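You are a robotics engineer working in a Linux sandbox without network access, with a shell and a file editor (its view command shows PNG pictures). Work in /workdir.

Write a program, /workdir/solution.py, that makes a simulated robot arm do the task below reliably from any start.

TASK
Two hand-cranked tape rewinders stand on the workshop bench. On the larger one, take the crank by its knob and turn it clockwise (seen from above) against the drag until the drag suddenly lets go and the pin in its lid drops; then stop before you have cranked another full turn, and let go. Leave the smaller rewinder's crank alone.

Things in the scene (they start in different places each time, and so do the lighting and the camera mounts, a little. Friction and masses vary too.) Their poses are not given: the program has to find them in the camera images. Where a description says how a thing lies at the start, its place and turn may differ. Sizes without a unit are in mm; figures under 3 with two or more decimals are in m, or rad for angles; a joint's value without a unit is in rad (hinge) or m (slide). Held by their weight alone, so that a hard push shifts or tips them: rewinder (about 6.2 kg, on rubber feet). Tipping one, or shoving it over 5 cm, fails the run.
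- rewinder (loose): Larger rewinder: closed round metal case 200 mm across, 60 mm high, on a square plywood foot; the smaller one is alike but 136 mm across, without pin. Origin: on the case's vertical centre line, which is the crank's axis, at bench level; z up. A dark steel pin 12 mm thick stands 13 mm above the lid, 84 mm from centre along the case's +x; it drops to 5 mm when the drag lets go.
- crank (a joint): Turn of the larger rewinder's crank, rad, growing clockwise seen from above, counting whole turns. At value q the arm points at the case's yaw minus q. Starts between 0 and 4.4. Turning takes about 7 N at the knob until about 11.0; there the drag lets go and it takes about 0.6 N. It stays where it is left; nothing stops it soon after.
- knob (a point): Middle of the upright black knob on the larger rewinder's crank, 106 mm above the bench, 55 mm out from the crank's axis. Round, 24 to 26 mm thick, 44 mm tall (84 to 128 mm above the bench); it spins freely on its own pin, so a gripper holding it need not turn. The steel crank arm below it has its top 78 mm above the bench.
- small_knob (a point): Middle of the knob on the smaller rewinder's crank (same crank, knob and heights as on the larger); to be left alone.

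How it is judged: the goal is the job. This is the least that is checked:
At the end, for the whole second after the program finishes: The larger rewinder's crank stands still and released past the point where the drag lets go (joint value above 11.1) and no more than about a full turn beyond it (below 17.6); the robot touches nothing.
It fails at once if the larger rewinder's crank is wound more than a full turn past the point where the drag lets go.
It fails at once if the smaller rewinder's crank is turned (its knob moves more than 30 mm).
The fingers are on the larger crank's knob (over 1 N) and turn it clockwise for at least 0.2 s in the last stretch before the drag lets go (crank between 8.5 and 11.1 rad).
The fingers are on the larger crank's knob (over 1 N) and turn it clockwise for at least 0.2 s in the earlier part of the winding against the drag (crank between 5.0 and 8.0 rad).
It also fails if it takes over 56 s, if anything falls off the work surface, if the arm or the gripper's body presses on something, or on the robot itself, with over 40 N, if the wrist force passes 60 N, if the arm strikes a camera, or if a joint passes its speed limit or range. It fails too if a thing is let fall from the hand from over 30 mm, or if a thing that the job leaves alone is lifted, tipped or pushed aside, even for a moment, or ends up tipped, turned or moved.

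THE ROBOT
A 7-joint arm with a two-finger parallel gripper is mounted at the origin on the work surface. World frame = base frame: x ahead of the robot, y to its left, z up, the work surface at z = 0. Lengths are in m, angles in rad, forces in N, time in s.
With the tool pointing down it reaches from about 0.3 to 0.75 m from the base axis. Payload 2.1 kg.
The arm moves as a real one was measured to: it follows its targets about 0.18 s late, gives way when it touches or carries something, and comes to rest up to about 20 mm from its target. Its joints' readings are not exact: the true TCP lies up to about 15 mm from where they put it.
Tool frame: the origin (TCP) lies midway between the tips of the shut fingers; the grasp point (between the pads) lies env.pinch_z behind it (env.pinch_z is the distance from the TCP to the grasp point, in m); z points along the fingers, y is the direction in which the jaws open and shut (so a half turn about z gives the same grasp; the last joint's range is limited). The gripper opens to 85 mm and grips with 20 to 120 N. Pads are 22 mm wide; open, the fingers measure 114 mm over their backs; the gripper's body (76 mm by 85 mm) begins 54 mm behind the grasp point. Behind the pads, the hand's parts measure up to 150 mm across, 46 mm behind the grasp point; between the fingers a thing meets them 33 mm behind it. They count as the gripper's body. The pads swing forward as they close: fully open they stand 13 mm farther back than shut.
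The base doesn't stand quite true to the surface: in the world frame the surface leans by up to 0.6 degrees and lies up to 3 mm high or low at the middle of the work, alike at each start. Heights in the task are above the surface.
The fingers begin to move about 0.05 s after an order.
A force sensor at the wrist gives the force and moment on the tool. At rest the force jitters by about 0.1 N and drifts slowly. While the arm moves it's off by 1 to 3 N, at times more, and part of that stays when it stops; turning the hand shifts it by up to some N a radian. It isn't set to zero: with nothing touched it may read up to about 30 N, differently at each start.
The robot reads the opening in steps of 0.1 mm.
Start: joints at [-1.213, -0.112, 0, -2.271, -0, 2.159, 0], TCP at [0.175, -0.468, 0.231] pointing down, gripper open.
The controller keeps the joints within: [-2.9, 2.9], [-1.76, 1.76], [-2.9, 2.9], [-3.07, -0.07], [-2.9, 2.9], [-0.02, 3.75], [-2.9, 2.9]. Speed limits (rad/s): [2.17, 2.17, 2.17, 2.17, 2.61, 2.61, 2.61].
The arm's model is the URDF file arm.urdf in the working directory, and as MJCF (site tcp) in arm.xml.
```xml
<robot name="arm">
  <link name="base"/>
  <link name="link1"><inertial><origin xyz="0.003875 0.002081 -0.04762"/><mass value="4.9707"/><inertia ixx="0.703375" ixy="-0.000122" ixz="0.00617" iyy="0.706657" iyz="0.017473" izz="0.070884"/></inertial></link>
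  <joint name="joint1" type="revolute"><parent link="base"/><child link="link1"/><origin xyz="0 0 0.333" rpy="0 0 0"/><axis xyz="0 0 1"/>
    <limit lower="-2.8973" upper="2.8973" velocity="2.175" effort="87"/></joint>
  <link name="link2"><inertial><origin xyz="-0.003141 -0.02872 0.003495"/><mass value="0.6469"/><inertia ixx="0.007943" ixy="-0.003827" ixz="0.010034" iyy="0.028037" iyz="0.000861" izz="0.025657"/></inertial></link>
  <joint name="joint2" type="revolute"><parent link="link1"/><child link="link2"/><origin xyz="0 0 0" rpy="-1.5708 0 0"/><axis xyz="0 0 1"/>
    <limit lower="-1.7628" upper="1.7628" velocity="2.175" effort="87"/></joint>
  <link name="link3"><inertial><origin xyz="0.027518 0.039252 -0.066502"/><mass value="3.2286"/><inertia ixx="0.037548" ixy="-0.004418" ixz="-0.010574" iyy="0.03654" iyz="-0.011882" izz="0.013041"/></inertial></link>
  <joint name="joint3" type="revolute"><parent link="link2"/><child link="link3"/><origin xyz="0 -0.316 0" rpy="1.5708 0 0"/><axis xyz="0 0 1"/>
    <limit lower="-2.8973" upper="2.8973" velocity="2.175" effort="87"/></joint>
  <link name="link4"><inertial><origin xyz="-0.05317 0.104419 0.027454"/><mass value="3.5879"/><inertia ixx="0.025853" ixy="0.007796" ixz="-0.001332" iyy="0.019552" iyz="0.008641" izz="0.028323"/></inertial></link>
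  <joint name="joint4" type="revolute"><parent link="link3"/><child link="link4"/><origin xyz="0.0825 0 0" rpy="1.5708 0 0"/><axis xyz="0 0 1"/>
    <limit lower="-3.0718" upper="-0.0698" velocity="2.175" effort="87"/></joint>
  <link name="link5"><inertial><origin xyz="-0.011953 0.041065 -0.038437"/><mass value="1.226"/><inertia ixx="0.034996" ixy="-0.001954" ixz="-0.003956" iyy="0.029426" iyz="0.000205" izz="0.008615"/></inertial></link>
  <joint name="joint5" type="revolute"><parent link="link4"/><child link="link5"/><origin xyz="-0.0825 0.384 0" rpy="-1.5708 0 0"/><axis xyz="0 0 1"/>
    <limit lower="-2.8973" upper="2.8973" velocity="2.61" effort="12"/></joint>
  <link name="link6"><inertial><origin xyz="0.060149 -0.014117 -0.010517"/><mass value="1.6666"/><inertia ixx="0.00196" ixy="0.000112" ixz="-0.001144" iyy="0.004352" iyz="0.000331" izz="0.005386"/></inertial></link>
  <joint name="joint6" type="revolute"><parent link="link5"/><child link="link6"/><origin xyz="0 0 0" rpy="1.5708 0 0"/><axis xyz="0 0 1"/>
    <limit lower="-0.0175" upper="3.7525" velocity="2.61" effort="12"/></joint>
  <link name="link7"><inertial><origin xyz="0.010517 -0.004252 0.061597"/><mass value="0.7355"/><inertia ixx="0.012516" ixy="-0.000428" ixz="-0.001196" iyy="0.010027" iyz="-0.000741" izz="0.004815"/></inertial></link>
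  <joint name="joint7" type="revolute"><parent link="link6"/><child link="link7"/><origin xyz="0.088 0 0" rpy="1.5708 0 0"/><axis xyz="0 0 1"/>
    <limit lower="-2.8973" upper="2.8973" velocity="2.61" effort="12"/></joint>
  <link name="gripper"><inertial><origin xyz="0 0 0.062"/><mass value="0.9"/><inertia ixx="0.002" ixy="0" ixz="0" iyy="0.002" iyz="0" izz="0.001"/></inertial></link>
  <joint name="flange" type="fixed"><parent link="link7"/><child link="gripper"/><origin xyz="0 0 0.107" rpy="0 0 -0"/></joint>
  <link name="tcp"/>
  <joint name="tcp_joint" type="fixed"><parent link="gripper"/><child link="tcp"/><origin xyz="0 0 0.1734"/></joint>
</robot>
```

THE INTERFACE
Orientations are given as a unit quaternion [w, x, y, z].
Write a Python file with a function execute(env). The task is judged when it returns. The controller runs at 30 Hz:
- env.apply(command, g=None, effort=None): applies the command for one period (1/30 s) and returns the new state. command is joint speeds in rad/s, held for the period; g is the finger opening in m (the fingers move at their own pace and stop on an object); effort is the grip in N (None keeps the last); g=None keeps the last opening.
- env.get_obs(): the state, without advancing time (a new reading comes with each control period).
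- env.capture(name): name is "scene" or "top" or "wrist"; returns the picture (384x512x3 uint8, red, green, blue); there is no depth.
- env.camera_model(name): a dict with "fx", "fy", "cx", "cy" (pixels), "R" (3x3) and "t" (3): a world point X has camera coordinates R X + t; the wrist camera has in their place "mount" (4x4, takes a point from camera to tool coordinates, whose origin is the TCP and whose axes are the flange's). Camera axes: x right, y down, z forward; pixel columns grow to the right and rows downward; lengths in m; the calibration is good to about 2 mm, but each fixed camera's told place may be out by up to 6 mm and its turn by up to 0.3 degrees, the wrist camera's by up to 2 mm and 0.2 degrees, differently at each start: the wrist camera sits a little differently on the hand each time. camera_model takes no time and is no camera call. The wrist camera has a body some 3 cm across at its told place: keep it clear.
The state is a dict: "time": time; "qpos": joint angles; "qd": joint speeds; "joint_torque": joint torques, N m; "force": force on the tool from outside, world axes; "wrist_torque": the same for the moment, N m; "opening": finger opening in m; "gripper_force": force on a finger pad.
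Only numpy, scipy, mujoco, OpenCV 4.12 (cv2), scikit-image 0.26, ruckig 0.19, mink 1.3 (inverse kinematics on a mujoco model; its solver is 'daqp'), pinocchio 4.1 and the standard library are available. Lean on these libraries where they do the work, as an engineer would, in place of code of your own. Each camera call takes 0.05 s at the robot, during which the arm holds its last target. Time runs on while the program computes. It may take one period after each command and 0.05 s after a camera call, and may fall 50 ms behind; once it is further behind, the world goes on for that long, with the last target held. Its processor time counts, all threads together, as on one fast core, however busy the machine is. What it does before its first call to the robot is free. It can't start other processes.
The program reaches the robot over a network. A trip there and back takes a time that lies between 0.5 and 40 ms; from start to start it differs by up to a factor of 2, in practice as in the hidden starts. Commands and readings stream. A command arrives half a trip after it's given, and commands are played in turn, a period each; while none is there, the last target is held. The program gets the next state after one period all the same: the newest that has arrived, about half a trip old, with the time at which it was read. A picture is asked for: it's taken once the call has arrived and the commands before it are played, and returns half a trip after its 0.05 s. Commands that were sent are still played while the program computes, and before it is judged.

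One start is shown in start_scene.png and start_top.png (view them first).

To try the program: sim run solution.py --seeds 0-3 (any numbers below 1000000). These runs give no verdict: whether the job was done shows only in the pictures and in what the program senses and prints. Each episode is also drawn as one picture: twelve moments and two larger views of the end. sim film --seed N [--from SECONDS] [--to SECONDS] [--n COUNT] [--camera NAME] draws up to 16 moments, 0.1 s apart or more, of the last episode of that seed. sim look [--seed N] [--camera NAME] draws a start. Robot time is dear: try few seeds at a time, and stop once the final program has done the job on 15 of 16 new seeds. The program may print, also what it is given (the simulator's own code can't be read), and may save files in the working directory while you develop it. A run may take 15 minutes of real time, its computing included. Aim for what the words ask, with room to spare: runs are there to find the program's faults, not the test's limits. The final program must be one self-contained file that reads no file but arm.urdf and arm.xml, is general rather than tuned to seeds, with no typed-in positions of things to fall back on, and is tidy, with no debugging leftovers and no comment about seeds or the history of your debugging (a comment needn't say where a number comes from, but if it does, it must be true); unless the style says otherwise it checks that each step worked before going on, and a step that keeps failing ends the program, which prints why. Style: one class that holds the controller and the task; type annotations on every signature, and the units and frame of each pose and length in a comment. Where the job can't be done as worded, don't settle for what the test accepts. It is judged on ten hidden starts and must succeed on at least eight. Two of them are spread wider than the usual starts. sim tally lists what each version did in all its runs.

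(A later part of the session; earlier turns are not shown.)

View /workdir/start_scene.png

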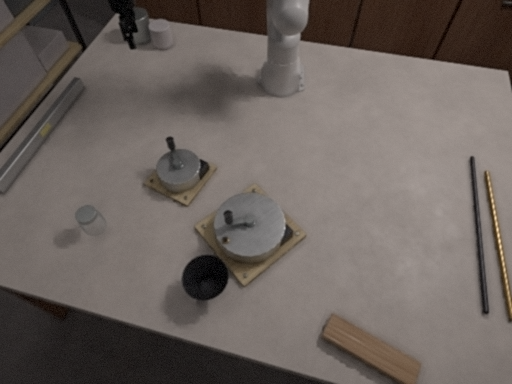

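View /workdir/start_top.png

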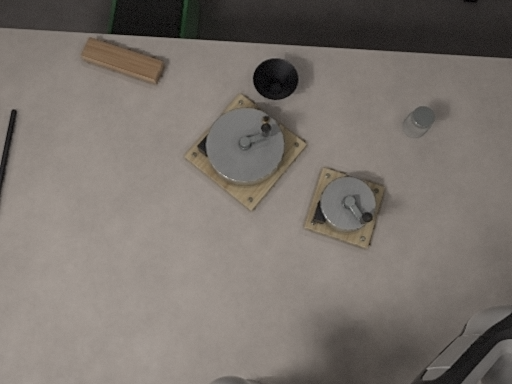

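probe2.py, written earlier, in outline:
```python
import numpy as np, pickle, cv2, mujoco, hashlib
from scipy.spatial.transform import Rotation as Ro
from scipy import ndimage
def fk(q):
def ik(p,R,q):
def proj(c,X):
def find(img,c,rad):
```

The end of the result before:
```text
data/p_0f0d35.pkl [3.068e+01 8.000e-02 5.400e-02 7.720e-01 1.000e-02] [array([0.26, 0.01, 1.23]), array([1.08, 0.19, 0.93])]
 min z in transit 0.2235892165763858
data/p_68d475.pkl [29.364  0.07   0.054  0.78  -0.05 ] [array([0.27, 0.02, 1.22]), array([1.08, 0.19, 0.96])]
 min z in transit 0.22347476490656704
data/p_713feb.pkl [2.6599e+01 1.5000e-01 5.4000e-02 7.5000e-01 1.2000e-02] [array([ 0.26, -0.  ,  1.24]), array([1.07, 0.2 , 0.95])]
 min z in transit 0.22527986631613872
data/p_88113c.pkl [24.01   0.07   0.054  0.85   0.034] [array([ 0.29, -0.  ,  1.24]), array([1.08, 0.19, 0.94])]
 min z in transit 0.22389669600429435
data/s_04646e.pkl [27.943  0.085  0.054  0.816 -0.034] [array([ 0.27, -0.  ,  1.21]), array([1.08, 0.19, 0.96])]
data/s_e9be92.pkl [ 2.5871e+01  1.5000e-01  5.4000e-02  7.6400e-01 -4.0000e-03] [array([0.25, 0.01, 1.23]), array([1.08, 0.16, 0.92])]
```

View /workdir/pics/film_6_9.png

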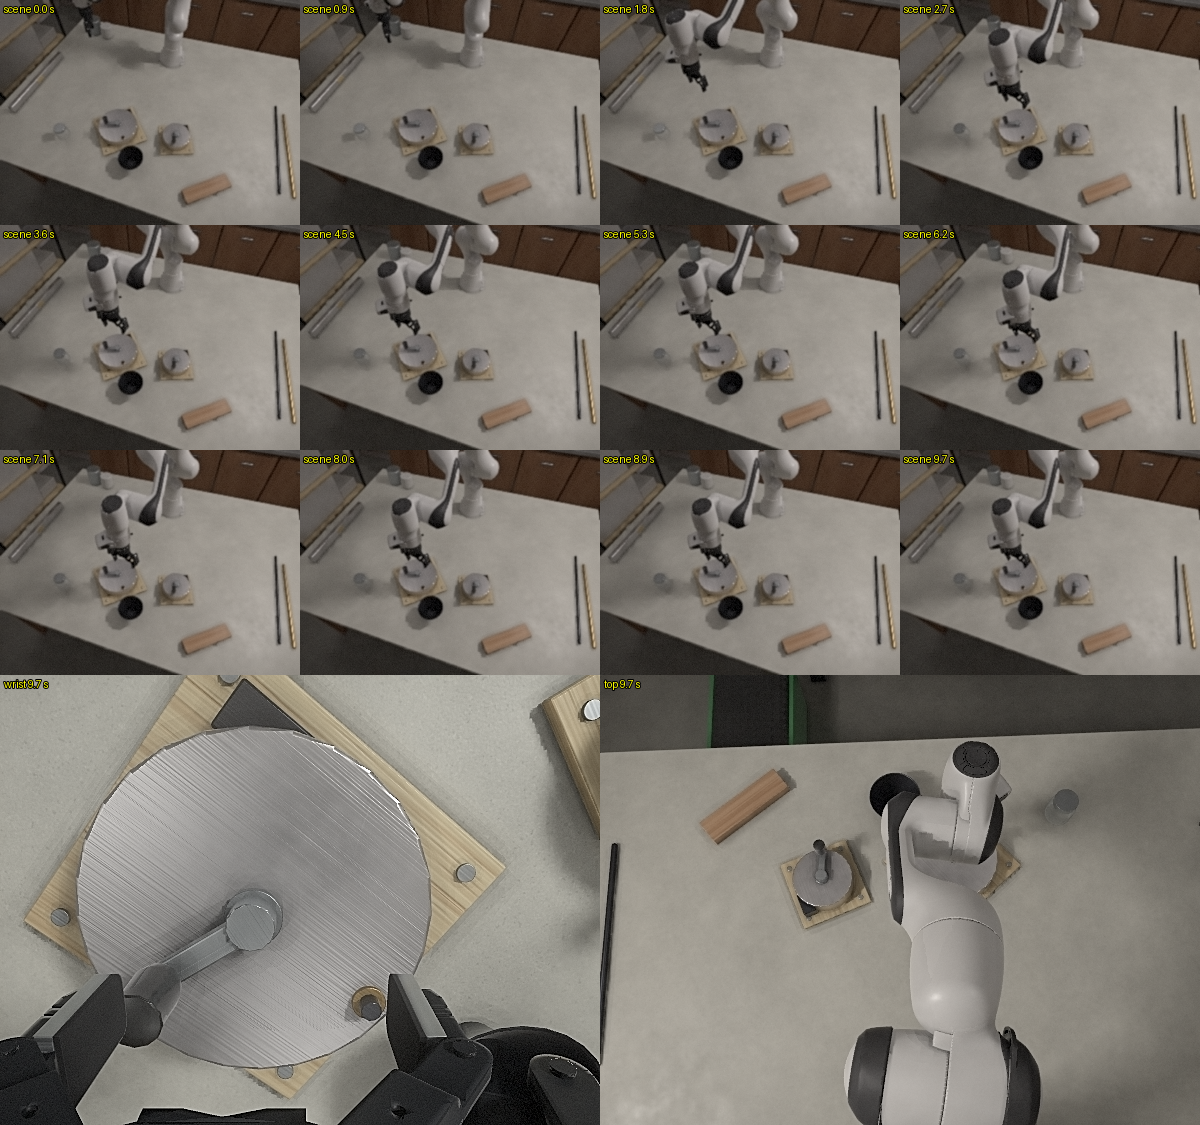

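```bash
cd /workdir; cat > solution.py <<'E'
"""Wind the larger tape rewinder clockwise until its drag lets go, then let go of it.

Lengths are in m, angles in rad, forces in N and times in s. Positions are in the world
(base) frame unless a comment says otherwise. A bearing is an angle about world z,
anticlockwise from +x; "turned" is the crank's clockwise travel since the start.
"""
from __future__ import annotations

from typing import Any

import cv2
import mink
import mujoco
import numpy as np
import ruckig
from scipy.spatial.transform import Rotation

Array = np.ndarray
View = dict[str, Any]  # "image"; "fx", "fy", "cx", "cy" in pixels; "R", "t" (m): world to camera

DT = 1 / 30               # s, control period

# The larger rewinder.
LID_RADIUS = 0.100        # m
LID_Z = 0.060             # m above the bench
CRANK_RADIUS = 0.055      # m, crank axis to knob axis
KNOB_RADIUS = 0.0125      # m
KNOB_TOP = 0.066          # m above the lid, the shoulder of the knob's domed top
PIN_OFFSET = 0.084        # m, crank axis to pin axis

# The hand.
LOOK_HEIGHT = 0.170       # m, TCP above the lid for a view of the whole lid
LOOK_AHEAD = 0.020        # m, TCP beyond the crank axis (along tool x) for that view
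HOVER_HEIGHT = 0.095      # m, TCP above the lid when clear of the knob
GRASP_HEIGHT = 0.036      # m, TCP above the lid when holding the knob
OPEN = 0.085              # m between the pads
GRIP = 50.0               # N

# Winding.
CRANK_SPEED = 0.9         # rad/s
CRANK_ACCELERATION = 1.5  # rad/s^2
EARLIEST_RELEASE = 6.0    # rad turned; the drag holds for longer than this from any start
TURN_LIMIT = 12.6         # rad turned; past the release by under a turn from any start
OVERRUN = 2.2             # rad turned on with no drag; also takes the knob clear of the pin
ADMITTANCE = 0.0012       # m/s per N, rate at which the hand yields to forces that do not turn
FORCE_LIMIT = 28.0        # N at the wrist


class Rewinder:
    """Arm controller, perception and the steps of the task. A failed step raises RuntimeError."""

    def __init__(self, env: Any) -> None:
        self.env = env
        model = mujoco.MjModel.from_xml_path("arm.xml")
        self.kinematics = mink.Configuration(model)
        self.tool_task = mink.FrameTask("tcp", "site", position_cost=1.0, orientation_cost=0.5)
        self.elbow_task = mink.PostureTask(model, cost=0.05 * np.eye(7)[2])
        self.elbow_task.set_target(np.zeros(7))
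        self.limits = [mink.ConfigurationLimit(model, min_distance_from_limits=0.08)]
        self.obs = env.get_obs()
        self.q_target = np.array(self.obs["qpos"])  # rad, the joint targets commanded so far
        self.target = self.tcp()                    # m, world: commanded TCP position
        self.attitude = self.tool_pose()[:3, :3]    # commanded rotation, tool to world
        self.force_zero = np.array(self.obs["force"])  # N, world: reading with nothing touched
        self.centre = np.full(3, np.nan)            # m, world: crank axis at the lid's level
        self.bearing = np.nan                       # rad: of the knob about the crank axis
        self.turned = 0.0                           # rad
        self.drag_log: list[tuple[float, float]] = []  # (rad turned, N against the turning)
        self.released_at: float | None = None       # rad turned when the drag let go

    # ---------------------------------------------------------------- arm

    def tool_pose(self) -> Array:
        """Measured 4x4 transform from tool to world, m."""
        self.kinematics.update(self.obs["qpos"])
        return self.kinematics.get_transform_frame_to_world("tcp", "site").as_matrix()

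    def tcp(self) -> Array:
        """Measured TCP position, m, world."""
        return self.tool_pose()[:3, 3]

    def force(self) -> Array:
        """Force on the tool from outside, N, world."""
        return self.obs["force"] - self.force_zero

    def solve_ik(self, position: Array) -> Array:
        """Joint angles (rad) for the TCP at `position` (m, world) in the commanded attitude."""
        rotation = mink.SO3.from_matrix(self.attitude)
        self.tool_task.set_target(mink.SE3.from_rotation_and_translation(rotation, position))
        self.kinematics.update(self.q_target)
        for _ in range(80):
            change = mink.solve_ik(self.kinematics, [self.tool_task, self.elbow_task], 1.0,
                                   "daqp", damping=1e-4, limits=self.limits)
            self.kinematics.integrate_inplace(change, 0.2 / max(0.2, np.abs(change).max()))
            if np.linalg.norm(self.tool_task.compute_error(self.kinematics)) < 2e-4:
                return self.kinematics.q
        raise RuntimeError(f"{np.round(position, 3)} is out of reach")

    def step(self, q: Array) -> None:
        """Move the joint targets towards `q` (rad) for one period, at up to 1.5 rad/s."""
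        speed = (q - self.q_target) / DT
        speed *= 1.5 / max(1.5, np.abs(speed).max())
        self.obs = self.env.apply(speed)
        self.q_target = self.q_target + speed * DT

    def hold(self, duration: float, opening: float | None = None) -> Array:
        """Keep still for `duration` (s), the fingers going to `opening` (m).

        Returns the mean raw wrist force, N, world.
        """
        forces = []
        for _ in range(round(duration / DT)):
            self.obs = self.env.apply(np.zeros(7), g=opening, effort=GRIP)
            forces.append(self.obs["force"])
        return np.mean(forces, axis=0)

    def move(self, position: Array, speed: float, guard: float = FORCE_LIMIT) -> None:
        """Take the TCP target to `position` (m, world) at a joint speed of up to `speed` (rad/s).

        Fails if the wrist force changes by more than `guard` (N) on the way.
        """
        plan = ruckig.InputParameter(7)
        plan.current_position = self.q_target
        plan.target_position = self.solve_ik(position)
        plan.max_velocity, plan.max_acceleration, plan.max_jerk = [speed] * 7, [2.5] * 7, [12.0] * 7
        path = ruckig.Trajectory(7)
        ruckig.Ruckig(7).calculate(plan, path)
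        force_before = self.force()
        for t in np.arange(DT, path.duration + DT, DT):
            self.step(np.array(path.at_time(min(t, path.duration))[0]))
            if np.linalg.norm(self.force() - force_before) > guard:
                raise RuntimeError("the hand met something on its way")
        self.target = np.array(position)

    def place(self, position: Array, speed: float, guard: float = FORCE_LIMIT) -> None:
        """Like `move`, then take out the error with which the arm comes to rest."""
        self.move(position, speed, guard)
        self.hold(0.35)
        for _ in range(2):
            error = position - self.tcp()  # m, world
            if np.linalg.norm(error) < 0.002:
                break
            self.move(self.target + error, speed, guard)
            self.hold(0.3)

    # ---------------------------------------------------------------- perception

    def look(self, name: str) -> View:
        """A picture from the named camera, with the camera's model in the world frame."""
        view = dict(self.env.camera_model(name), image=self.env.capture(name).astype(np.float32))
        self.obs = self.env.get_obs()
        if "mount" in view:
            world_to_camera = np.linalg.inv(self.tool_pose() @ view["mount"])
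            view["R"], view["t"] = world_to_camera[:3, :3], world_to_camera[:3, 3]
        return view

    @staticmethod
    def outward(bearing: float | Array) -> Array:
        """Level unit vectors (..., 3), world, at the given bearings."""
        return np.stack([np.cos(bearing), np.sin(bearing), np.zeros_like(bearing)], axis=-1)

    @staticmethod
    def sample(view: View, points: Array) -> Array:
        """Log colours (n, m, 3) seen at `points` (n, m, 3; m, world)."""
        seen = points @ view["R"].T + view["t"]  # m, camera frame
        pixels = seen[..., :2] / seen[..., 2:] * (view["fx"], view["fy"]) + (view["cx"], view["cy"])
        colours = cv2.remap(view["image"], pixels.astype(np.float32), None, cv2.INTER_LINEAR,
                            borderMode=cv2.BORDER_REPLICATE)
        return np.log(colours + 10)

    @staticmethod
    def level_grid(middle: Array, reach: float, cell: float) -> Array:
        """Level square of points `cell` (m) apart, `reach` (m) each way of `middle` (m, world)."""
        ticks = np.arange(-round(reach / cell), round(reach / cell) + 1) * cell
        x, y = np.meshgrid(ticks, ticks, indexing="ij")
        return middle + np.stack([x, y, np.zeros_like(x)], axis=-1)

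    def rim_scores(self, view: View, grid: Array, radii: Array) -> Array:
        """Share (up to 1) of a circle that runs along edges, by radius (m) and grid centre."""
        cell = grid[1, 0, 0] - grid[0, 0, 0]  # m
        plan = cv2.GaussianBlur(self.sample(view, grid), (0, 0), 0.8)
        slope = (cv2.Sobel(plan, -1, 0, 1) + 1j * cv2.Sobel(plan, -1, 1, 0)) / 8
        # Squaring doubles the slope's angle, so that light and dark rims count alike.
        edges = (slope ** 2).mean(axis=-1) / ((np.abs(slope) ** 2).mean(axis=-1) + 0.015 ** 2)
        offsets = self.level_grid(np.zeros(3), radii.max() + 3 * cell, cell) @ (1, 1j, 0)
        scores = []
        for radius in radii:
            ring = np.exp(-((np.abs(offsets) - radius) / cell) ** 2)
            ring = ring / ring.sum() * np.exp(2j * np.angle(offsets))
            scores.append(cv2.filter2D(edges.real, -1, ring.real)
                          + cv2.filter2D(edges.imag, -1, ring.imag))
        return np.array(scores)

    def find_rewinder(self) -> Array:
        """Rough centre of the larger lid (m, world), where both fixed cameras see its rim."""
        grid = self.level_grid(np.array([0.4, 0.0, LID_Z]), 0.6, 0.003)  # covers the arm's reach
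        score = np.mean([self.rim_scores(self.look(name), grid, np.array([LID_RADIUS]))[0]
                         for name in ("top", "scene")], axis=0)
        self.dbg("rough", score.max())
        if score.max() < 0.3:
            raise RuntimeError("the larger rewinder is not in the fixed cameras' pictures")
        return grid[np.unravel_index(score.argmax(), score.shape)]

    def find_lid(self, view: View) -> Array:
        """Centre of the lid (m, world) in a wrist view; its apparent size gives its height."""
        grid = self.level_grid(self.centre, 0.15, 0.001)
        radii = LID_RADIUS + np.arange(-0.008, 0.0081, 0.0005)  # m
        scores = self.rim_scores(view, grid, radii)
        k, i, j = np.unravel_index(scores.argmax(), scores.shape)
        self.dbg("lid", scores.max(), radii[k])
        if scores[k, i, j] < 0.35:
            raise RuntimeError("the wrist camera sees no lid of the larger rewinder's size")
        eye = -view["R"].T @ view["t"]  # m, world
        return eye + (grid[i, j] - eye) * LID_RADIUS / radii[k]

    def find_knob(self, view: View) -> Array:
        """Top of the knob (m, world) in a wrist view: a dark disc on the crank's circle."""
        offsets = self.level_grid(np.zeros(3), CRANK_RADIUS + 0.005, 0.001).reshape(-1, 3)
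        offsets = offsets[np.abs(np.linalg.norm(offsets, axis=1) - CRANK_RADIUS) < 0.005]
        tops = self.centre + (0, 0, KNOB_TOP) + offsets
        around = self.outward(np.linspace(0, 2 * np.pi, 32, endpoint=False))
        core, inside, outside = (
            self.sample(view, tops[:, None] + radius * around).mean(axis=-1)
            for radius in (KNOB_RADIUS / 2, KNOB_RADIUS - 0.0012, KNOB_RADIUS + 0.0012))
        outline = np.tanh((outside - inside) / 0.25).mean(axis=1)
        darkness = np.median(core) - np.hstack([core, inside]).mean(axis=1)
        best = np.argmax(outline + darkness)
        self.dbg("knob", outline[best], darkness[best], np.linalg.norm(offsets[best]))
        if outline[best] < 0.35 or darkness[best] < 0.15:
            raise RuntimeError("the wrist camera does not see the knob")
        return tops[best]

    def dbg(self, *a): print(a[0], np.round(a[1:], 4))

    # ---------------------------------------------------------------- task

    def track(self, knob: Array) -> None:
        """Update the crank's bearing and count of turning from the knob's position (m, world)."""
        bearing = float(np.arctan2(knob[1] - self.centre[1], knob[0] - self.centre[0]))
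        if not np.isnan(self.bearing):
            self.turned += (self.bearing - bearing + np.pi) % (2 * np.pi) - np.pi
        self.bearing = bearing

    def survey(self) -> View:
        """Look at the whole lid from above; measure the crank's axis and bearing."""
        heading = np.arctan2(self.centre[1], self.centre[0])
        self.attitude = Rotation.from_euler("xz", [np.pi, heading]).as_matrix()
        self.move(self.centre + LOOK_AHEAD * self.outward(heading) + (0, 0, LOOK_HEIGHT), 1.1)
        self.hold(0.6)
        view = self.look("wrist")
        self.centre = self.find_lid(view)
        self.track(self.find_knob(view))
        self.dbg("survey", *self.centre, self.bearing, self.turned, self.obs["time"])
        return view

    def grasp(self) -> None:
        """Come down over the knob and close on it."""
        knob = self.centre + CRANK_RADIUS * self.outward(self.bearing)  # m, world, at lid level
        self.move(knob + (0, 0, HOVER_HEIGHT), 0.6)
        self.hold(0.5)
        shift = self.find_knob(self.look("wrist")) - knob
        self.dbg("shift", *shift)
        self.place(knob + (0, 0, GRASP_HEIGHT), 0.2, guard=10.0)
        self.force_zero = self.hold(0.2)
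        self.dbg("err", *(self.tcp() - knob))
        self.hold(1.0, opening=0.0)
        self.dbg("grasp", *(self.tcp() - knob), *self.force(), self.obs["opening"], self.obs["gripper_force"])
        self.check_grip()

    def check_grip(self) -> None:
        """Fail unless the knob is between the pads and the wrist force is moderate."""
        if abs(self.obs["opening"] - 2 * KNOB_RADIUS) > 0.006:
            raise RuntimeError(f"the knob is not held (opening {self.obs['opening']:.4f} m)")
        if np.linalg.norm(self.force()) > FORCE_LIMIT:
            raise RuntimeError(f"the crank binds (force {np.round(self.force(), 1)} N)")

    def feel_drag(self) -> None:
        """Log the force against the turning, and note since where it has stayed low."""
        drag = float(self.force() @ self.outward(self.bearing + np.pi / 2))
        self.drag_log.append((self.turned, drag))
        if self.turned < EARLIEST_RELEASE:
            return
        turned, drags = np.array(self.drag_log).T
        window = 0.4  # rad
        winding = np.median(drags[turned < EARLIEST_RELEASE])
        recent = np.median(drags[turned > self.turned - window])
        if recent > 0.75 * winding:
            self.released_at = None
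        elif recent < 0.45 * winding and self.released_at is None:
            self.released_at = self.turned - window / 2

    def remaining(self) -> float:
        """Turning still to do, rad."""
        goal = TURN_LIMIT if self.released_at is None else self.released_at + OVERRUN
        return goal - self.turned

    def wind(self) -> None:
        """Lead the knob clockwise round its circle until the drag has let go and stayed off."""
        lead = self.bearing  # rad: bearing of the TCP target
        pivot = self.target - CRANK_RADIUS * self.outward(lead)  # m, world: centre of its circle
        radius = CRANK_RADIUS  # m
        speed = 0.0
        while self.remaining() > 0:
            braking = np.sqrt(2 * CRANK_ACCELERATION * max(self.remaining() - 0.15, 0.01))
            speed = min(speed + CRANK_ACCELERATION * DT, CRANK_SPEED, braking)
            lead -= speed * DT
            radial = self.outward(self.bearing)
            give = ADMITTANCE * DT * self.force()  # m, world
            radius = np.clip(radius + give @ radial, CRANK_RADIUS - 0.015, CRANK_RADIUS + 0.015)
            pivot += 0.5 * (give @ radial) * radial + (0, 0, 0.5 * give[2])
            self.target = pivot + radius * self.outward(lead)
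            self.step(self.solve_ik(self.target))
            self.track(self.tcp())
            self.check_grip()
            self.feel_drag()

    def let_go(self) -> None:
        """Open the fingers and lift the hand clear of the knob."""
        self.hold(0.4)
        self.hold(0.9, opening=OPEN)
        self.move(np.append(self.tcp()[:2], self.centre[2] + HOVER_HEIGHT), 0.4)

    def run(self) -> None:
        self.centre = self.find_rewinder()
        self.dbg("c", *self.centre)
        self.survey()
        self.grasp()
        self.wind()
        self.dbg("wound", self.turned, self.released_at or -1)
        self.let_go()
        self.survey()


def execute(env: Any) -> None:
    """Entry point."""
    Rewinder(env).run()
E
cat > tail.py <<'E'

import pickle, hashlib
class Spy:
    def __init__(s, env): s.e=env; s.log=[]; s.r=None; s.pinch_z=env.pinch_z
    def apply(s,*a,**k):
        o=s.e.apply(*a,**k); r=s.r
        s.log.append(dict(o,target=r.target.copy(),turned=r.turned,bearing=r.bearing,zero=r.force_zero,centre=r.centre.copy(),n=len(r.drag_log))); return o
    def __getattr__(s,n): return getattr(s.e,n)
def execute(env):
    s=Spy(env); r=Rewinder(s); s.r=r; V=[]; look=r.look
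    def lk(n):
        v=look(n); V.append(dict(v,name=n,centre=r.centre.copy(),turned=r.turned)); return v
    r.look=lk
    try: r.run()
    finally:
        h=hashlib.md5(V[0]['t'].tobytes()).hexdigest()[:6]; print('log',h)
        for v in V: v['image']=v['image'].astype(np.uint8)
        pickle.dump(dict(log=s.log,V=V,drag=r.drag_log,rel=r.released_at),open(f'data/r_{h}.pkl','wb'))
E
cat solution.py tail.py > dev.py; sim run dev.py --seeds 0-1; python3 -c "import matplotlib"
```

```text
seed 0: ran (24.23 s, 0.87 s of it while the program computed)
  peaks (forces smoothed over 0.04 s; joint_speed as a share of its limit): {'wrist_N': 6.85, 'joint_speed': 0.53}
  printed:
    rough [0.6816]
    c [0.601 0.198 0.06 ]
    lid [0.8232 0.1005]
    knob [0.9186 0.9389 0.054 ]
    survey [0.6147 0.195  0.0615 1.5523 0.     2.8417]
    knob [0.9417 0.9022 0.056 ]
    shift [-0.002  0.001  0.066]
    err [0.0019 0.0008 0.0364]
    grasp [ 1.50000e-03  1.60000e-03  3.69000e-02 -8.88100e-01  1.07960e+00
      3.20000e-03  2.37000e-02  4.98229e+01]
    wound [9.0794 6.8734]
    lid [0.8241 0.0995]
    knob [0.9882 0.9651 0.0565]
    survey [ 0.6149  0.195   0.06   -1.3387  9.1742 22.5083]
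    log 4fdda9
seed 1: ran (28.26 s, 0.87 s of it while the program computed)
  peaks (forces smoothed over 0.04 s; joint_speed as a share of its limit): {'wrist_N': 8.16, 'joint_speed': 0.53}
  printed:
    rough [0.5706]
    c [ 0.544 -0.228  0.06 ]
    lid [0.7871 0.0995]
    knob [0.8376 0.9091 0.055 ]
    survey [ 0.5512 -0.2413  0.0585  0.0363  0.      2.175 ]
    knob [0.895  0.9109 0.0541]
    shift [-0.001  0.002  0.066]
    err [ 0.0012 -0.0005  0.0361]
    grasp [ 1.90000e-03  1.90000e-03  3.70000e-02 -2.57040e+00  1.37570e+00
      1.05910e+00  2.37000e-02  4.95962e+01]
    wound [13.0932 10.8921]
    lid [0.7851 0.099 ]
    knob [0.9487 0.9606 0.0555]
    survey [ 0.5506 -0.2426  0.0553 -0.593  13.1957 26.525 ]
    log aafadc
seed 0 drawn, picture: /workdir/pics/film_8_0.png
seed 1 drawn, picture: /workdir/pics/film_8_1.png
2 run
Traceback (most recent call last):
  File "<string>", line 1, in <module>
    import matplotlib
ModuleNotFoundError: No module named 'matplotlib'
```

```bash
cd /workdir; cat > plot.py <<'E'
import pickle,sys,cv2,numpy as np
from solution import *
rows=[]
for h in sys.argv[1:]:
    D=pickle.load(open(f'data/r_{h}.pkl','rb')); im=np.full((300,1000,3),255,np.uint8); L=D['log']
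    t=np.array([l['time'] for l in L]); F=np.array([l['force']-l['zero'] for l in L]); b=np.nan_to_num([l['bearing'] for l in L])
    for y in range(-10,15,5): cv2.line(im,(0,180-y*12),(1000,180-y*12),(200,200,200) if y else (0,0,0))
    for v,c in (((F*Rewinder.outward(b+np.pi/2)).sum(1),(0,0,255)),((F*Rewinder.outward(b)).sum(1),(0,160,0)),(F[:,2],(255,0,0)),(np.array([l['turned'] for l in L]),(0,0,0))):
        cv2.polylines(im,[np.c_[t*30,180-v*12].astype(np.int32)],False,c)
    row=[im]
    for v in (D['V'][2],D['V'][-1]):
        r=Rewinder.__new__(Rewinder); r.centre=v['centre']; r.dbg=lambda *a:0; c=r.find_lid(v)
        a=np.arange(0,6.283,.01); P=c+.084*r.outward(a)
        s=r.sample(v,P[:,None]+.008*r.outward(np.arange(0,6.28,.2))); k=(s[...,0]-s[...,2]).mean(1).argmax()
        row.append((np.exp(r.sample(v,r.level_grid(P[k],.025,.025/150)))-10)[:300,:300,::-1].clip(0,255).astype(np.uint8))
    rows.append(np.hstack(row))
cv2.imwrite('m.png',np.vstack(rows))
E
python3 plot.py 4fdda9 aafadc
```

View /workdir/m.png

View /workdir/pics/film_8_1.png

```text
/workdir/solution.py:169: RuntimeWarning: divide by zero encountered in log
  return np.log(colours + 10)
Traceback (most recent call last):
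  File "/workdir/plot.py", line 12, in <module>
    r=Rewinder.__new__(Rewinder); r.centre=v['centre']; r.dbg=lambda *a:0; c=r.find_lid(v)
                                                                             ~~~~~~~~~~^^^
  File "/workdir/solution.py", line 208, in find_lid
    scores = self.rim_scores(view, grid, radii)
  File "/workdir/solution.py", line 181, in rim_scores
    plan = cv2.GaussianBlur(self.sample(view, grid), (0, 0), 0.8)
cv2.error: OpenCV(4.12.0) /io/opencv/modules/imgproc/src/smooth.dispatch.cpp:202: error: (-2:Unspecified error) in function 'cv::Mat cv::getGaussianKernel(int, double, int)'
> :
>     'ktype == CV_32F || ktype == CV_64F'
> where
>     'ktype' is 7 (CV_16F)
```

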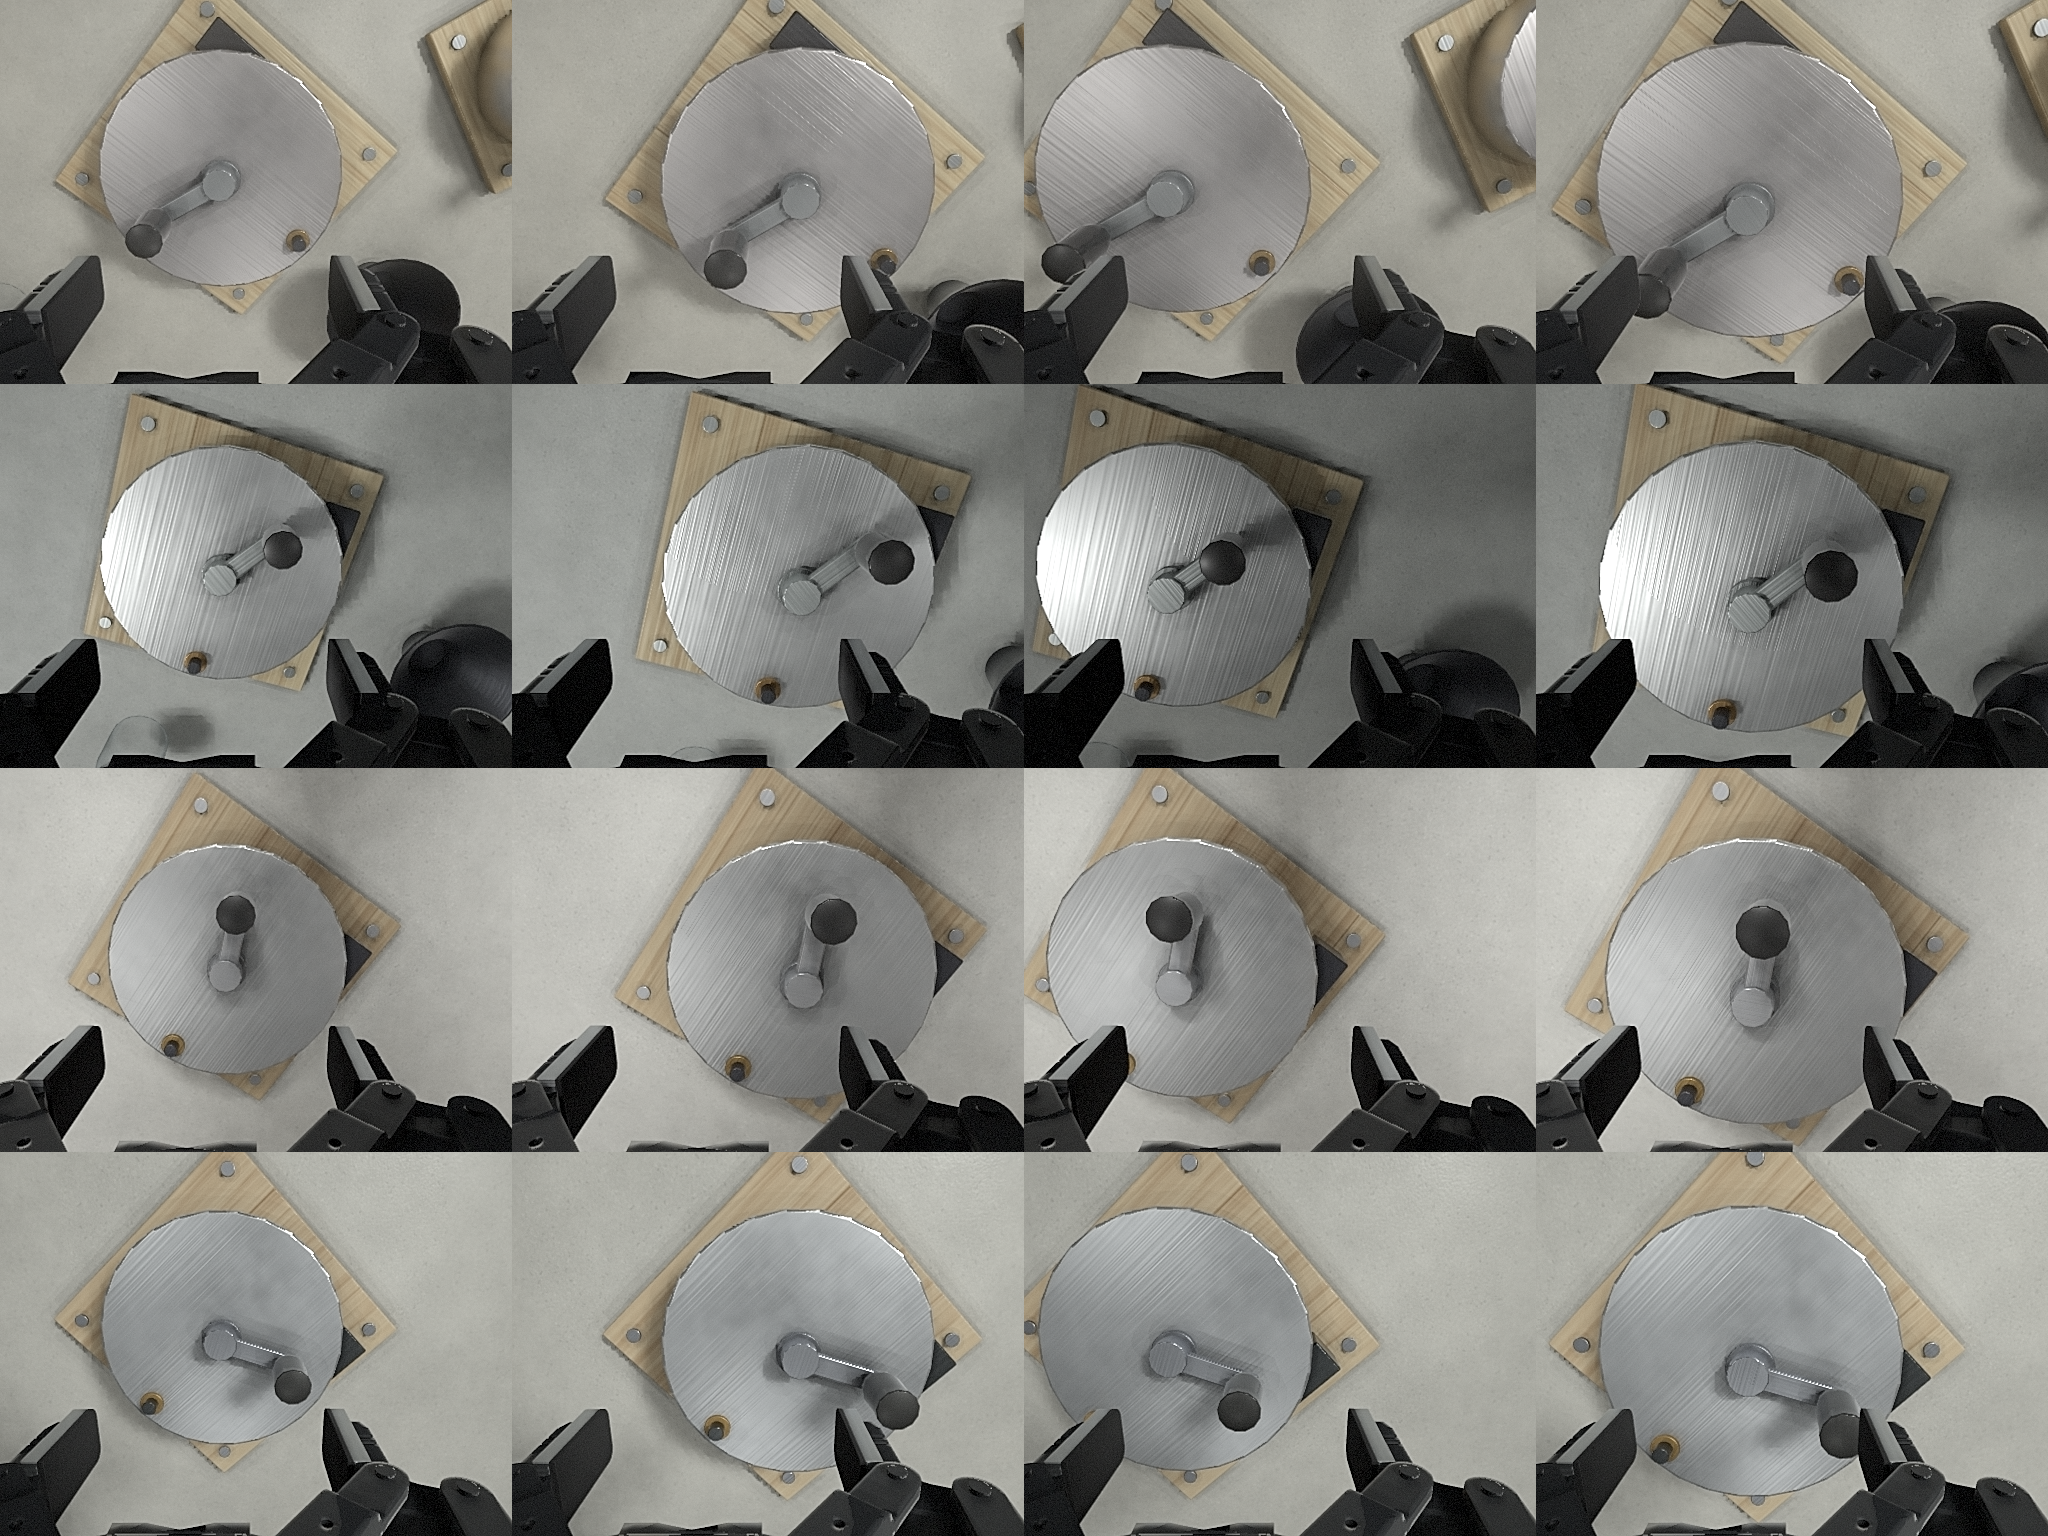

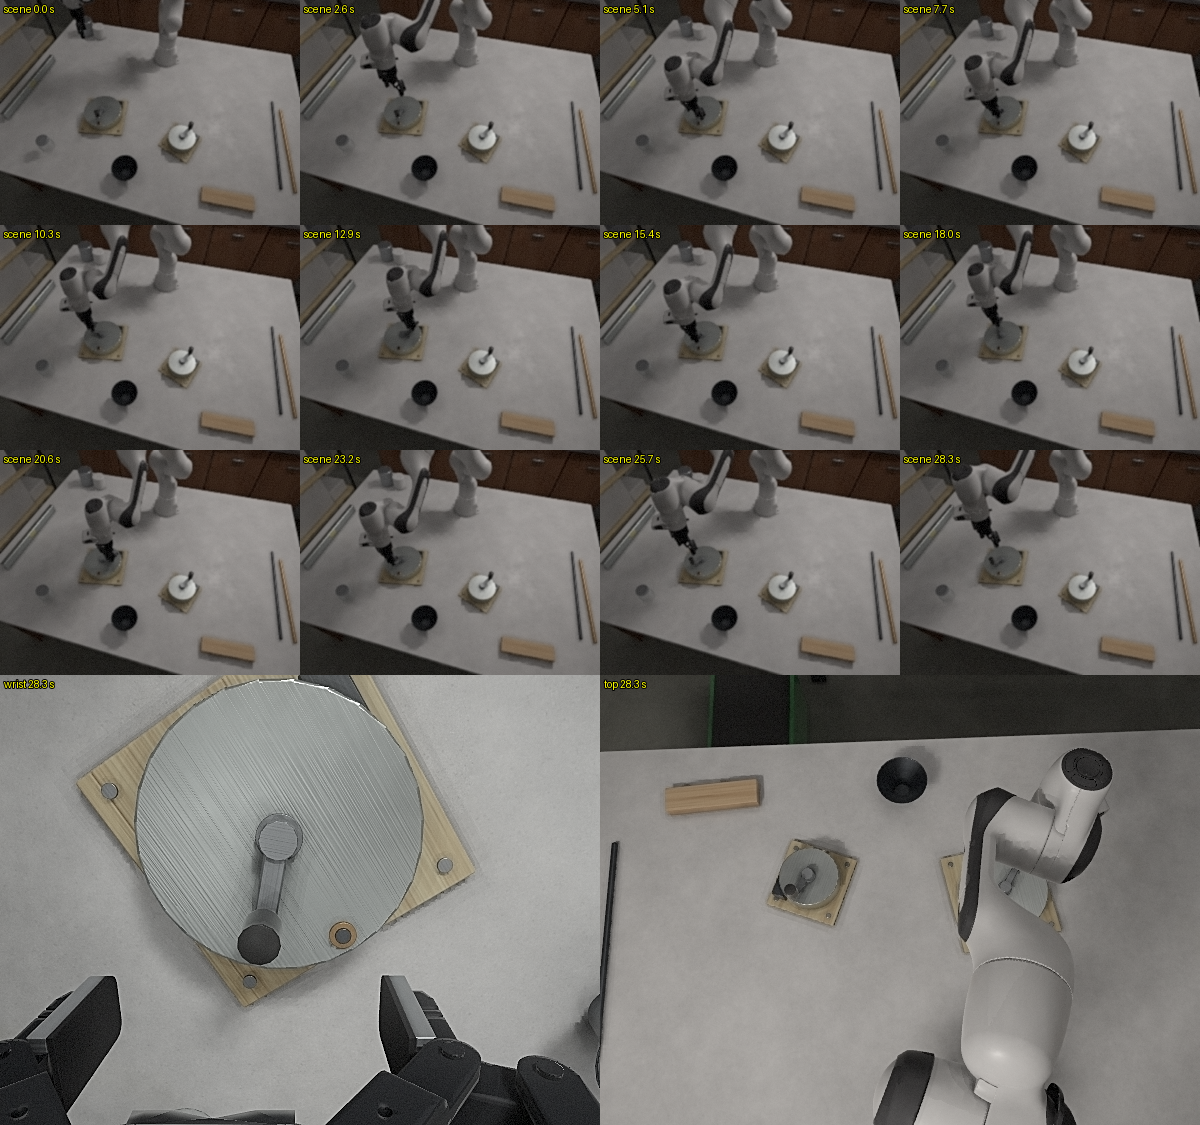

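```bash
cd /workdir; sed -i "s/        r=Rewinder.__new__/        v['image']=v['image'].astype(np.float32); r=Rewinder.__new__/" plot.py; python3 plot.py 4fdda9 aafadc
```

View /workdir/m.png

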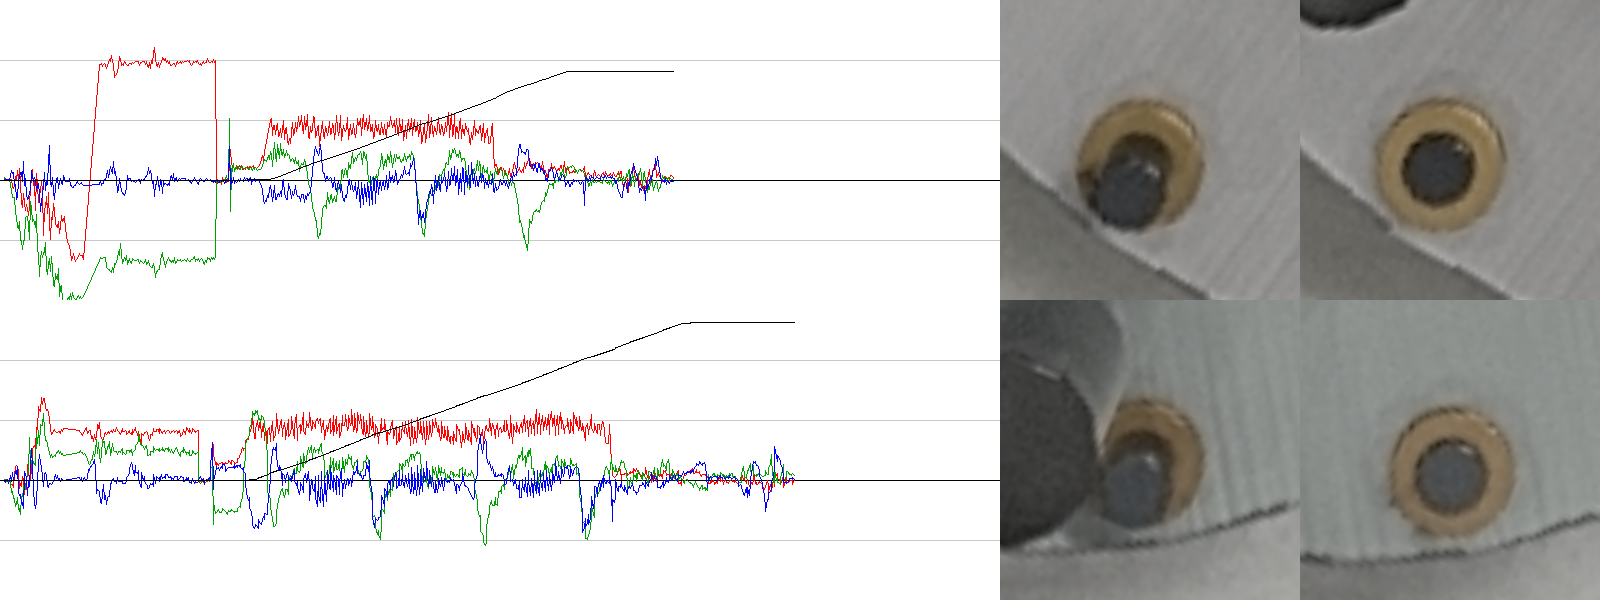

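```bash
cd /workdir; cat > edit.py <<'E'
import re
s=open('solution.py').read()
def rep(a,b):
    global s
    assert s.count(a)==1,a
    s=s.replace(a,b)
def between(a,b,new):
    global s
    i=s.index(a); j=s.index(b,i); s=s[:i]+new+s[j:]
s=s.replace('    def dbg(self, *a): print(a[0], np.round(a[1:], 4))\n\n','')
s=re.sub(r' *self\.dbg\(.*\n','',s)
between('PIN_OFFSET =','HOVER_HEIGHT','''PIN_OFFSET = 0.084        # m, crank axis to pin axis
COLLAR_RADIUS = 0.0083    # m, middle of the brass ring round the pin
COLLAR_TOP = 0.004        # m above the lid
MIDDLE_START = 2.2        # rad, middle of the range of crank values at the start
RELEASE_VALUE = 11.0      # rad, crank value near which the drag lets go

# The hand.
LOOK_HEIGHT = 0.185       # m, TCP above the lid for a view of the whole lid
LOOK_AHEAD = 0.005        # m, TCP beyond the crank axis (along tool x) for that view
''')
between('TURN_LIMIT =','ADMITTANCE','''TURN_LIMIT = 12.0         # rad turned if no release is felt: past it, by under a turn, from any start
OVERRUN = 2.3             # rad turned on after the release; takes the knob past the pin, baring it
''')
rep('''FORCE_LIMIT = 28.0        # N at the wrist
''','''FORCE_LIMIT = 25.0        # N at the wrist
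LAG_LIMIT = 1.0           # rad by which the knob may trail the hand's target
DEADLINE = 49.0           # s; leaves time to let go and look
ATTEMPTS = 3
''')
rep('''when the drag let go
''','''when the drag let go
        self.goal = TURN_LIMIT                      # rad turned at which to stop
''')
s=s.replace('guard: float = FORCE_LIMIT) -> None:\n        """Take','guard: float = np.inf) -> None:\n        """Take')
rep('guard: float = FORCE_LIMIT','guard: float')
rep('"""Like `move`, then take out the error with which the arm comes to rest."""','"""`move` to `position` (m, world), then take out the error with which the arm stops."""')
between('    def find_knob','    # ------------------------------------------------','''    def band(self, radius: float, slack: float, height: float) -> Array:
        """Points (n, 3; m, world) `radius` +- `slack` from the axis and `height` above the lid."""
        offsets = self.level_grid(np.zeros(3), radius + slack, 0.001).reshape(-1, 3)
        offsets = offsets[np.abs(np.linalg.norm(offsets, axis=1) - radius) < slack]
        return self.centre + (0, 0, height) + offsets

    def sample_rings(self, view: View, middles: Array, radius: float) -> Array:
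        """Log colours (n, 32, 3) on level circles of `radius` (m) round `middles` (m, world)."""
        around = self.outward(np.linspace(0, 2 * np.pi, 32, endpoint=False))
        return self.sample(view, middles[:, None] + radius * around)

    def find_knob(self, view: View) -> Array:
        """Top of the knob (m, world) in a wrist view: a dark disc on the crank's circle."""
        tops = self.band(CRANK_RADIUS, 0.005, KNOB_TOP)
        core, inside, outside = (
            self.sample_rings(view, tops, radius).mean(axis=-1)
            for radius in (KNOB_RADIUS / 2, KNOB_RADIUS - 0.0012, KNOB_RADIUS + 0.0012))
        outline = np.tanh((outside - inside) / 0.25).mean(axis=1)
        darkness = np.median(core) - np.hstack([core, inside]).mean(axis=1)
        best = np.argmax(outline + np.minimum(darkness, 0.5))
        if outline[best] < 0.4 or darkness[best] < 0.15:
            raise RuntimeError("the wrist camera does not see the knob")
        return tops[best]

    def find_pin(self, view: View) -> tuple[Array, bool]:
        """The pin's collar (m, world) in a wrist view, and whether the pin is down.

        Seen at a slant, a raised pin hides part of the brass collar; a dropped one does not.
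        """
        middles = self.band(PIN_OFFSET, 0.003, COLLAR_TOP)
        brass = self.sample_rings(view, middles, COLLAR_RADIUS) @ (1, 0, -1)  # red over blue
        brass -= np.median(brass)
        best = brass.mean(axis=1).argmax()
        if brass[best].mean() < 0.1:
            raise RuntimeError("the wrist camera does not see the pin")
        return middles[best], bool(np.percentile(brass[best], 5) > 0.4 * np.median(brass[best]))

''')
between('    def track','    def survey','''    @staticmethod
    def wrap(angle: float) -> float:
        """The same angle within [-pi, pi), rad."""
        return (angle + np.pi) % (2 * np.pi) - np.pi

    def bearing_of(self, point: Array) -> float:
        """Bearing (rad) of `point` (m, world) about the crank axis."""
        return float(np.arctan2(point[1] - self.centre[1], point[0] - self.centre[0]))

    def track(self, knob: Array) -> None:
        """Update the crank's bearing and count of turning from the knob's position (m, world)."""
        bearing = self.bearing_of(knob)
        if not np.isnan(self.bearing):
            self.turned += self.wrap(self.bearing - bearing)
        self.bearing = bearing

''')
rep('''        self.hold(0.5)
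        shift = self.find_knob(self.look("wrist")) - knob
''','''        self.hold(0.3)
''')
between('    def feel_drag','    def wind','''    def feel_drag(self) -> None:
        """Log the force against the turning; once it has halved, set where to stop."""
        drag = float(self.force() @ self.outward(self.bearing + np.pi / 2))
        self.drag_log.append((self.turned, drag))
        if self.turned < EARLIEST_RELEASE or self.released_at is not None:
            return
        turned, drags = np.array(self.drag_log).T
        window = 0.8  # rad
        winding = np.median(drags[turned < EARLIEST_RELEASE])
        if np.median(drags[turned > self.turned - window]) < 0.5 * winding:
            self.released_at = self.turned - window / 2
            self.goal = self.released_at + OVERRUN
            print(f"The drag of {winding:.1f} N let go after {self.released_at:.2f} rad.")

''')
rep('until the drag has let go and stayed off."""','until it is safely past the release."""')
rep('''        speed = 0.0
        while self.remaining() > 0:''','''        speed = 0.0  # rad/s
        while (remaining := self.goal - self.turned) > 0:''')
rep('max(self.remaining() - 0.15','max(remaining - 0.15')
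rep('''            self.feel_drag()
''','''            self.feel_drag()
            if self.wrap(self.bearing - lead) > LAG_LIMIT:
                raise RuntimeError("the crank does not follow the hand")
            if self.obs["time"] > DEADLINE:
                raise RuntimeError("time ran out while winding")
''')
between('    def run','def execute','''    def confirm_release(self) -> bool:
        """Look again. True if the crank is past the release; False if it needs more winding."""
        view = self.survey()
        if self.turned < self.goal - 0.5:
            return False
        pin, pin_down = self.find_pin(view)
        start = self.bearing_of(pin) - self.bearing - self.turned  # rad, give or take whole turns
        value = MIDDLE_START + self.wrap(start - MIDDLE_START) + self.turned  # rad
        print(f"The crank stands at {value:.2f} rad after turning {self.turned:.2f} rad; "
              f"the pin is {'down' if pin_down else 'up'}.")
        if value < RELEASE_VALUE + 1.0:
            self.goal = self.turned + RELEASE_VALUE + OVERRUN - value
            return False
        if value > RELEASE_VALUE + 2 * np.pi:
            raise RuntimeError("the crank is over a turn past the release")
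        if not pin_down:
            raise RuntimeError("the crank is past the release, but the pin does not look down")
        return True

    def run(self) -> None:
        """Find the rewinder, then grasp, wind, let go and check, starting over after a fault."""
        self.centre = self.find_rewinder()
        self.survey()
        for attempt in range(1, ATTEMPTS + 1):
            try:
                self.grasp()
                self.wind()
            except RuntimeError as fault:
                print(f"Attempt {attempt}: {fault}.")
            self.let_go()
            if self.confirm_release():
                return
            if self.obs["time"] > DEADLINE - 6.0:
                raise RuntimeError("no time is left for another attempt")
        raise RuntimeError(f"the winding is unfinished after {ATTEMPTS} attempts")


''')
between('    def survey','    def grasp','''    def survey(self) -> View:
        """Look at the whole lid from above; measure the crank's axis and bearing."""
        heading = np.arctan2(self.centre[1], self.centre[0])
        self.attitude = Rotation.from_euler("xz", [np.pi, heading]).as_matrix()
        for sideways in (0.0, 0.03, -0.03):  # m along tool y
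            self.move(self.centre + self.attitude @ (LOOK_AHEAD, sideways, -LOOK_HEIGHT), 1.1)
            self.hold(0.6)
            view = self.look("wrist")
            try:
                self.centre = self.find_lid(view)
                self.track(self.find_knob(view))
                return view
            except RuntimeError as fault:
                print(f"View discarded: {fault}.")
        raise RuntimeError("no wrist view shows both the lid and the knob")

''')
rep('''    """Entry point."""
    Rewinder(env).run()
''','''    """Do the task and print how it ended."""
    try:
        Rewinder(env).run()
        print("Done.")
    except RuntimeError as fault:
        print(f"Stopped: {fault}.")
''')
open('solution.py','w').write(s)
E
python3 edit.py; cat > off.py <<'E'
import pickle,glob,numpy as np,sys
src=open('solution.py').read()
src=src.replace("        if outline[best] <","        print(' knob %.2f %.2f'%(outline[best],darkness[best]),end='')\n        if outline[best] <").replace("        if brass[best].mean() <","        print(' brass %.2f whole %.2f'%(brass[best].mean(),np.percentile(brass[best],5)/np.median(brass[best])),end='')\n        if brass[best].mean() <").replace("        if scores[k, i, j] <","        print(' lid %.2f'%scores.max(),end='')\n        if scores[k, i, j] <").replace("        if score.max() <","        i,j=np.unravel_index(score.argmax(),score.shape);S=score.copy();S[i-8:i+8,j-8:j+8]=0;print(' rough %.2f next %.2f'%(score.max(),S.max()),end='')\n        if score.max() <")
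exec(src)
from probe2 import fk
r=Rewinder.__new__(Rewinder)
def one(v):
    try:
        r.centre=r.find_lid(v); k=r.find_knob(v); p,d=r.find_pin(v); print('',np.round(r.centre,4),'kb %.2f pb %.2f'%(r.bearing_of(k),r.bearing_of(p)),d)
    except RuntimeError as e: print('',e)
for f in sys.argv[1:]:
    D=pickle.load(open(f,'rb')); print(f,end='')
    if 'V' in D: V=D['V']; V=V[:3]+V[-1:]
    else:
        V=[dict(D['cam'][n],image=D[n]) for n in('top','scene')]
        for im,o in D['w'][:3]:
            T=np.eye(4); T[:3,3],T[:3,:3],_=fk(o['qpos']); W=np.linalg.inv(T@D['cam']['wrist']['mount']); V.append(dict(D['cam']['wrist'],image=im,R=W[:3,:3],t=W[:3,3]))
    for v in V: v['image']=v['image'].astype(np.float32)
    r.look=lambda n:V[n=='scene']; r.centre=r.find_rewinder(); print('',r.centre)
    for v in V[2:]: one(v)
E
python3 off.py data/[pr]_*; sed -i "s/    try: r.run()/    try: r.run(); print('Done.')/" tail.py; mkdir data/old; mv data/r_* data/old; cat solution.py tail.py > dev.py
```

```text
data/p_0f0d35.pkl rough 0.66 next 0.37 [ 0.625 -0.12   0.06 ]
 lid 0.75 knob 0.92 0.72 brass 0.21 whole -0.09 [ 0.6328 -0.1334  0.0569] kb -1.24 pb 0.69 False
 lid 0.69 knob 0.95 0.67 brass 0.23 whole -0.13 [ 0.632  -0.1315  0.0596] kb -1.24 pb 0.69 False
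 lid 0.64 knob 0.78 0.95 brass 0.24 whole -0.10 [ 0.6317 -0.1311  0.0609] kb -1.28 pb 0.69 False
data/p_68d475.pkl rough 0.62 next 0.39 [ 0.622 -0.21   0.06 ]
 lid 0.82 knob 0.90 0.94 brass 0.33 whole -0.11 [ 0.634 -0.225  0.06 ] kb 1.91 pb -0.62 False
 lid 0.69 knob 0.99 1.05 brass 0.37 whole -0.12 [ 0.6336 -0.225   0.0613] kb 1.92 pb -0.62 False
 lid 0.76 knob 0.95 0.93 brass 0.36 whole -0.10 [ 0.6326 -0.224   0.0613] kb 1.92 pb -0.63 False
data/p_713feb.pkl rough 0.72 next 0.41 [0.445 0.237 0.06 ]
 lid 0.77 knob 0.99 0.77 brass 0.33 whole -0.09 [0.464 0.245 0.06 ] kb -2.84 pb -0.13 False
 lid 0.69 knob 0.99 0.85 brass 0.37 whole -0.10 [0.4643 0.2434 0.0627] kb -2.85 pb -0.11 False
 lid 0.70 knob 0.98 0.85 brass 0.19 whole 0.13 [0.4619 0.2443 0.0613] kb -2.83 pb -0.11 False
data/p_88113c.pkl rough 0.69 next 0.37 [0.544 0.177 0.06 ]
 lid 0.80 knob 0.97 0.82 brass 0.36 whole -0.05 [0.5599 0.168  0.0569] kb 1.59 pb -0.51 False
 lid 0.65 knob 0.95 0.89 brass 0.37 whole -0.06 [0.5596 0.1688 0.0583] kb 1.59 pb -0.51 False
 lid 0.72 knob 0.97 0.84 brass 0.08 whole 0.15 the wrist camera does not see the pin
data/r_4fdda9.pkl rough 0.68 next 0.41 [0.601 0.198 0.06 ]
 lid 0.82 knob 0.92 0.94 brass 0.34 whole -0.09 [0.6147 0.195  0.0615] kb 1.55 pb -0.65 False
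 lid 0.82 knob 0.99 0.97 brass 0.42 whole 0.89 [0.6149 0.195  0.06  ] kb -1.34 pb -0.65 True
data/r_aafadc.pkl rough 0.57 next 0.37 [ 0.544 -0.228  0.06 ]
 lid 0.79 knob 0.84 0.91 brass 0.23 whole -0.15 [ 0.5512 -0.2413  0.0585] kb 0.04 pb 0.17 False
 lid 0.79 knob 0.95 0.95 brass 0.35 whole 0.84 [ 0.5506 -0.2426  0.0553] kb -0.57 pb 0.17 True
```

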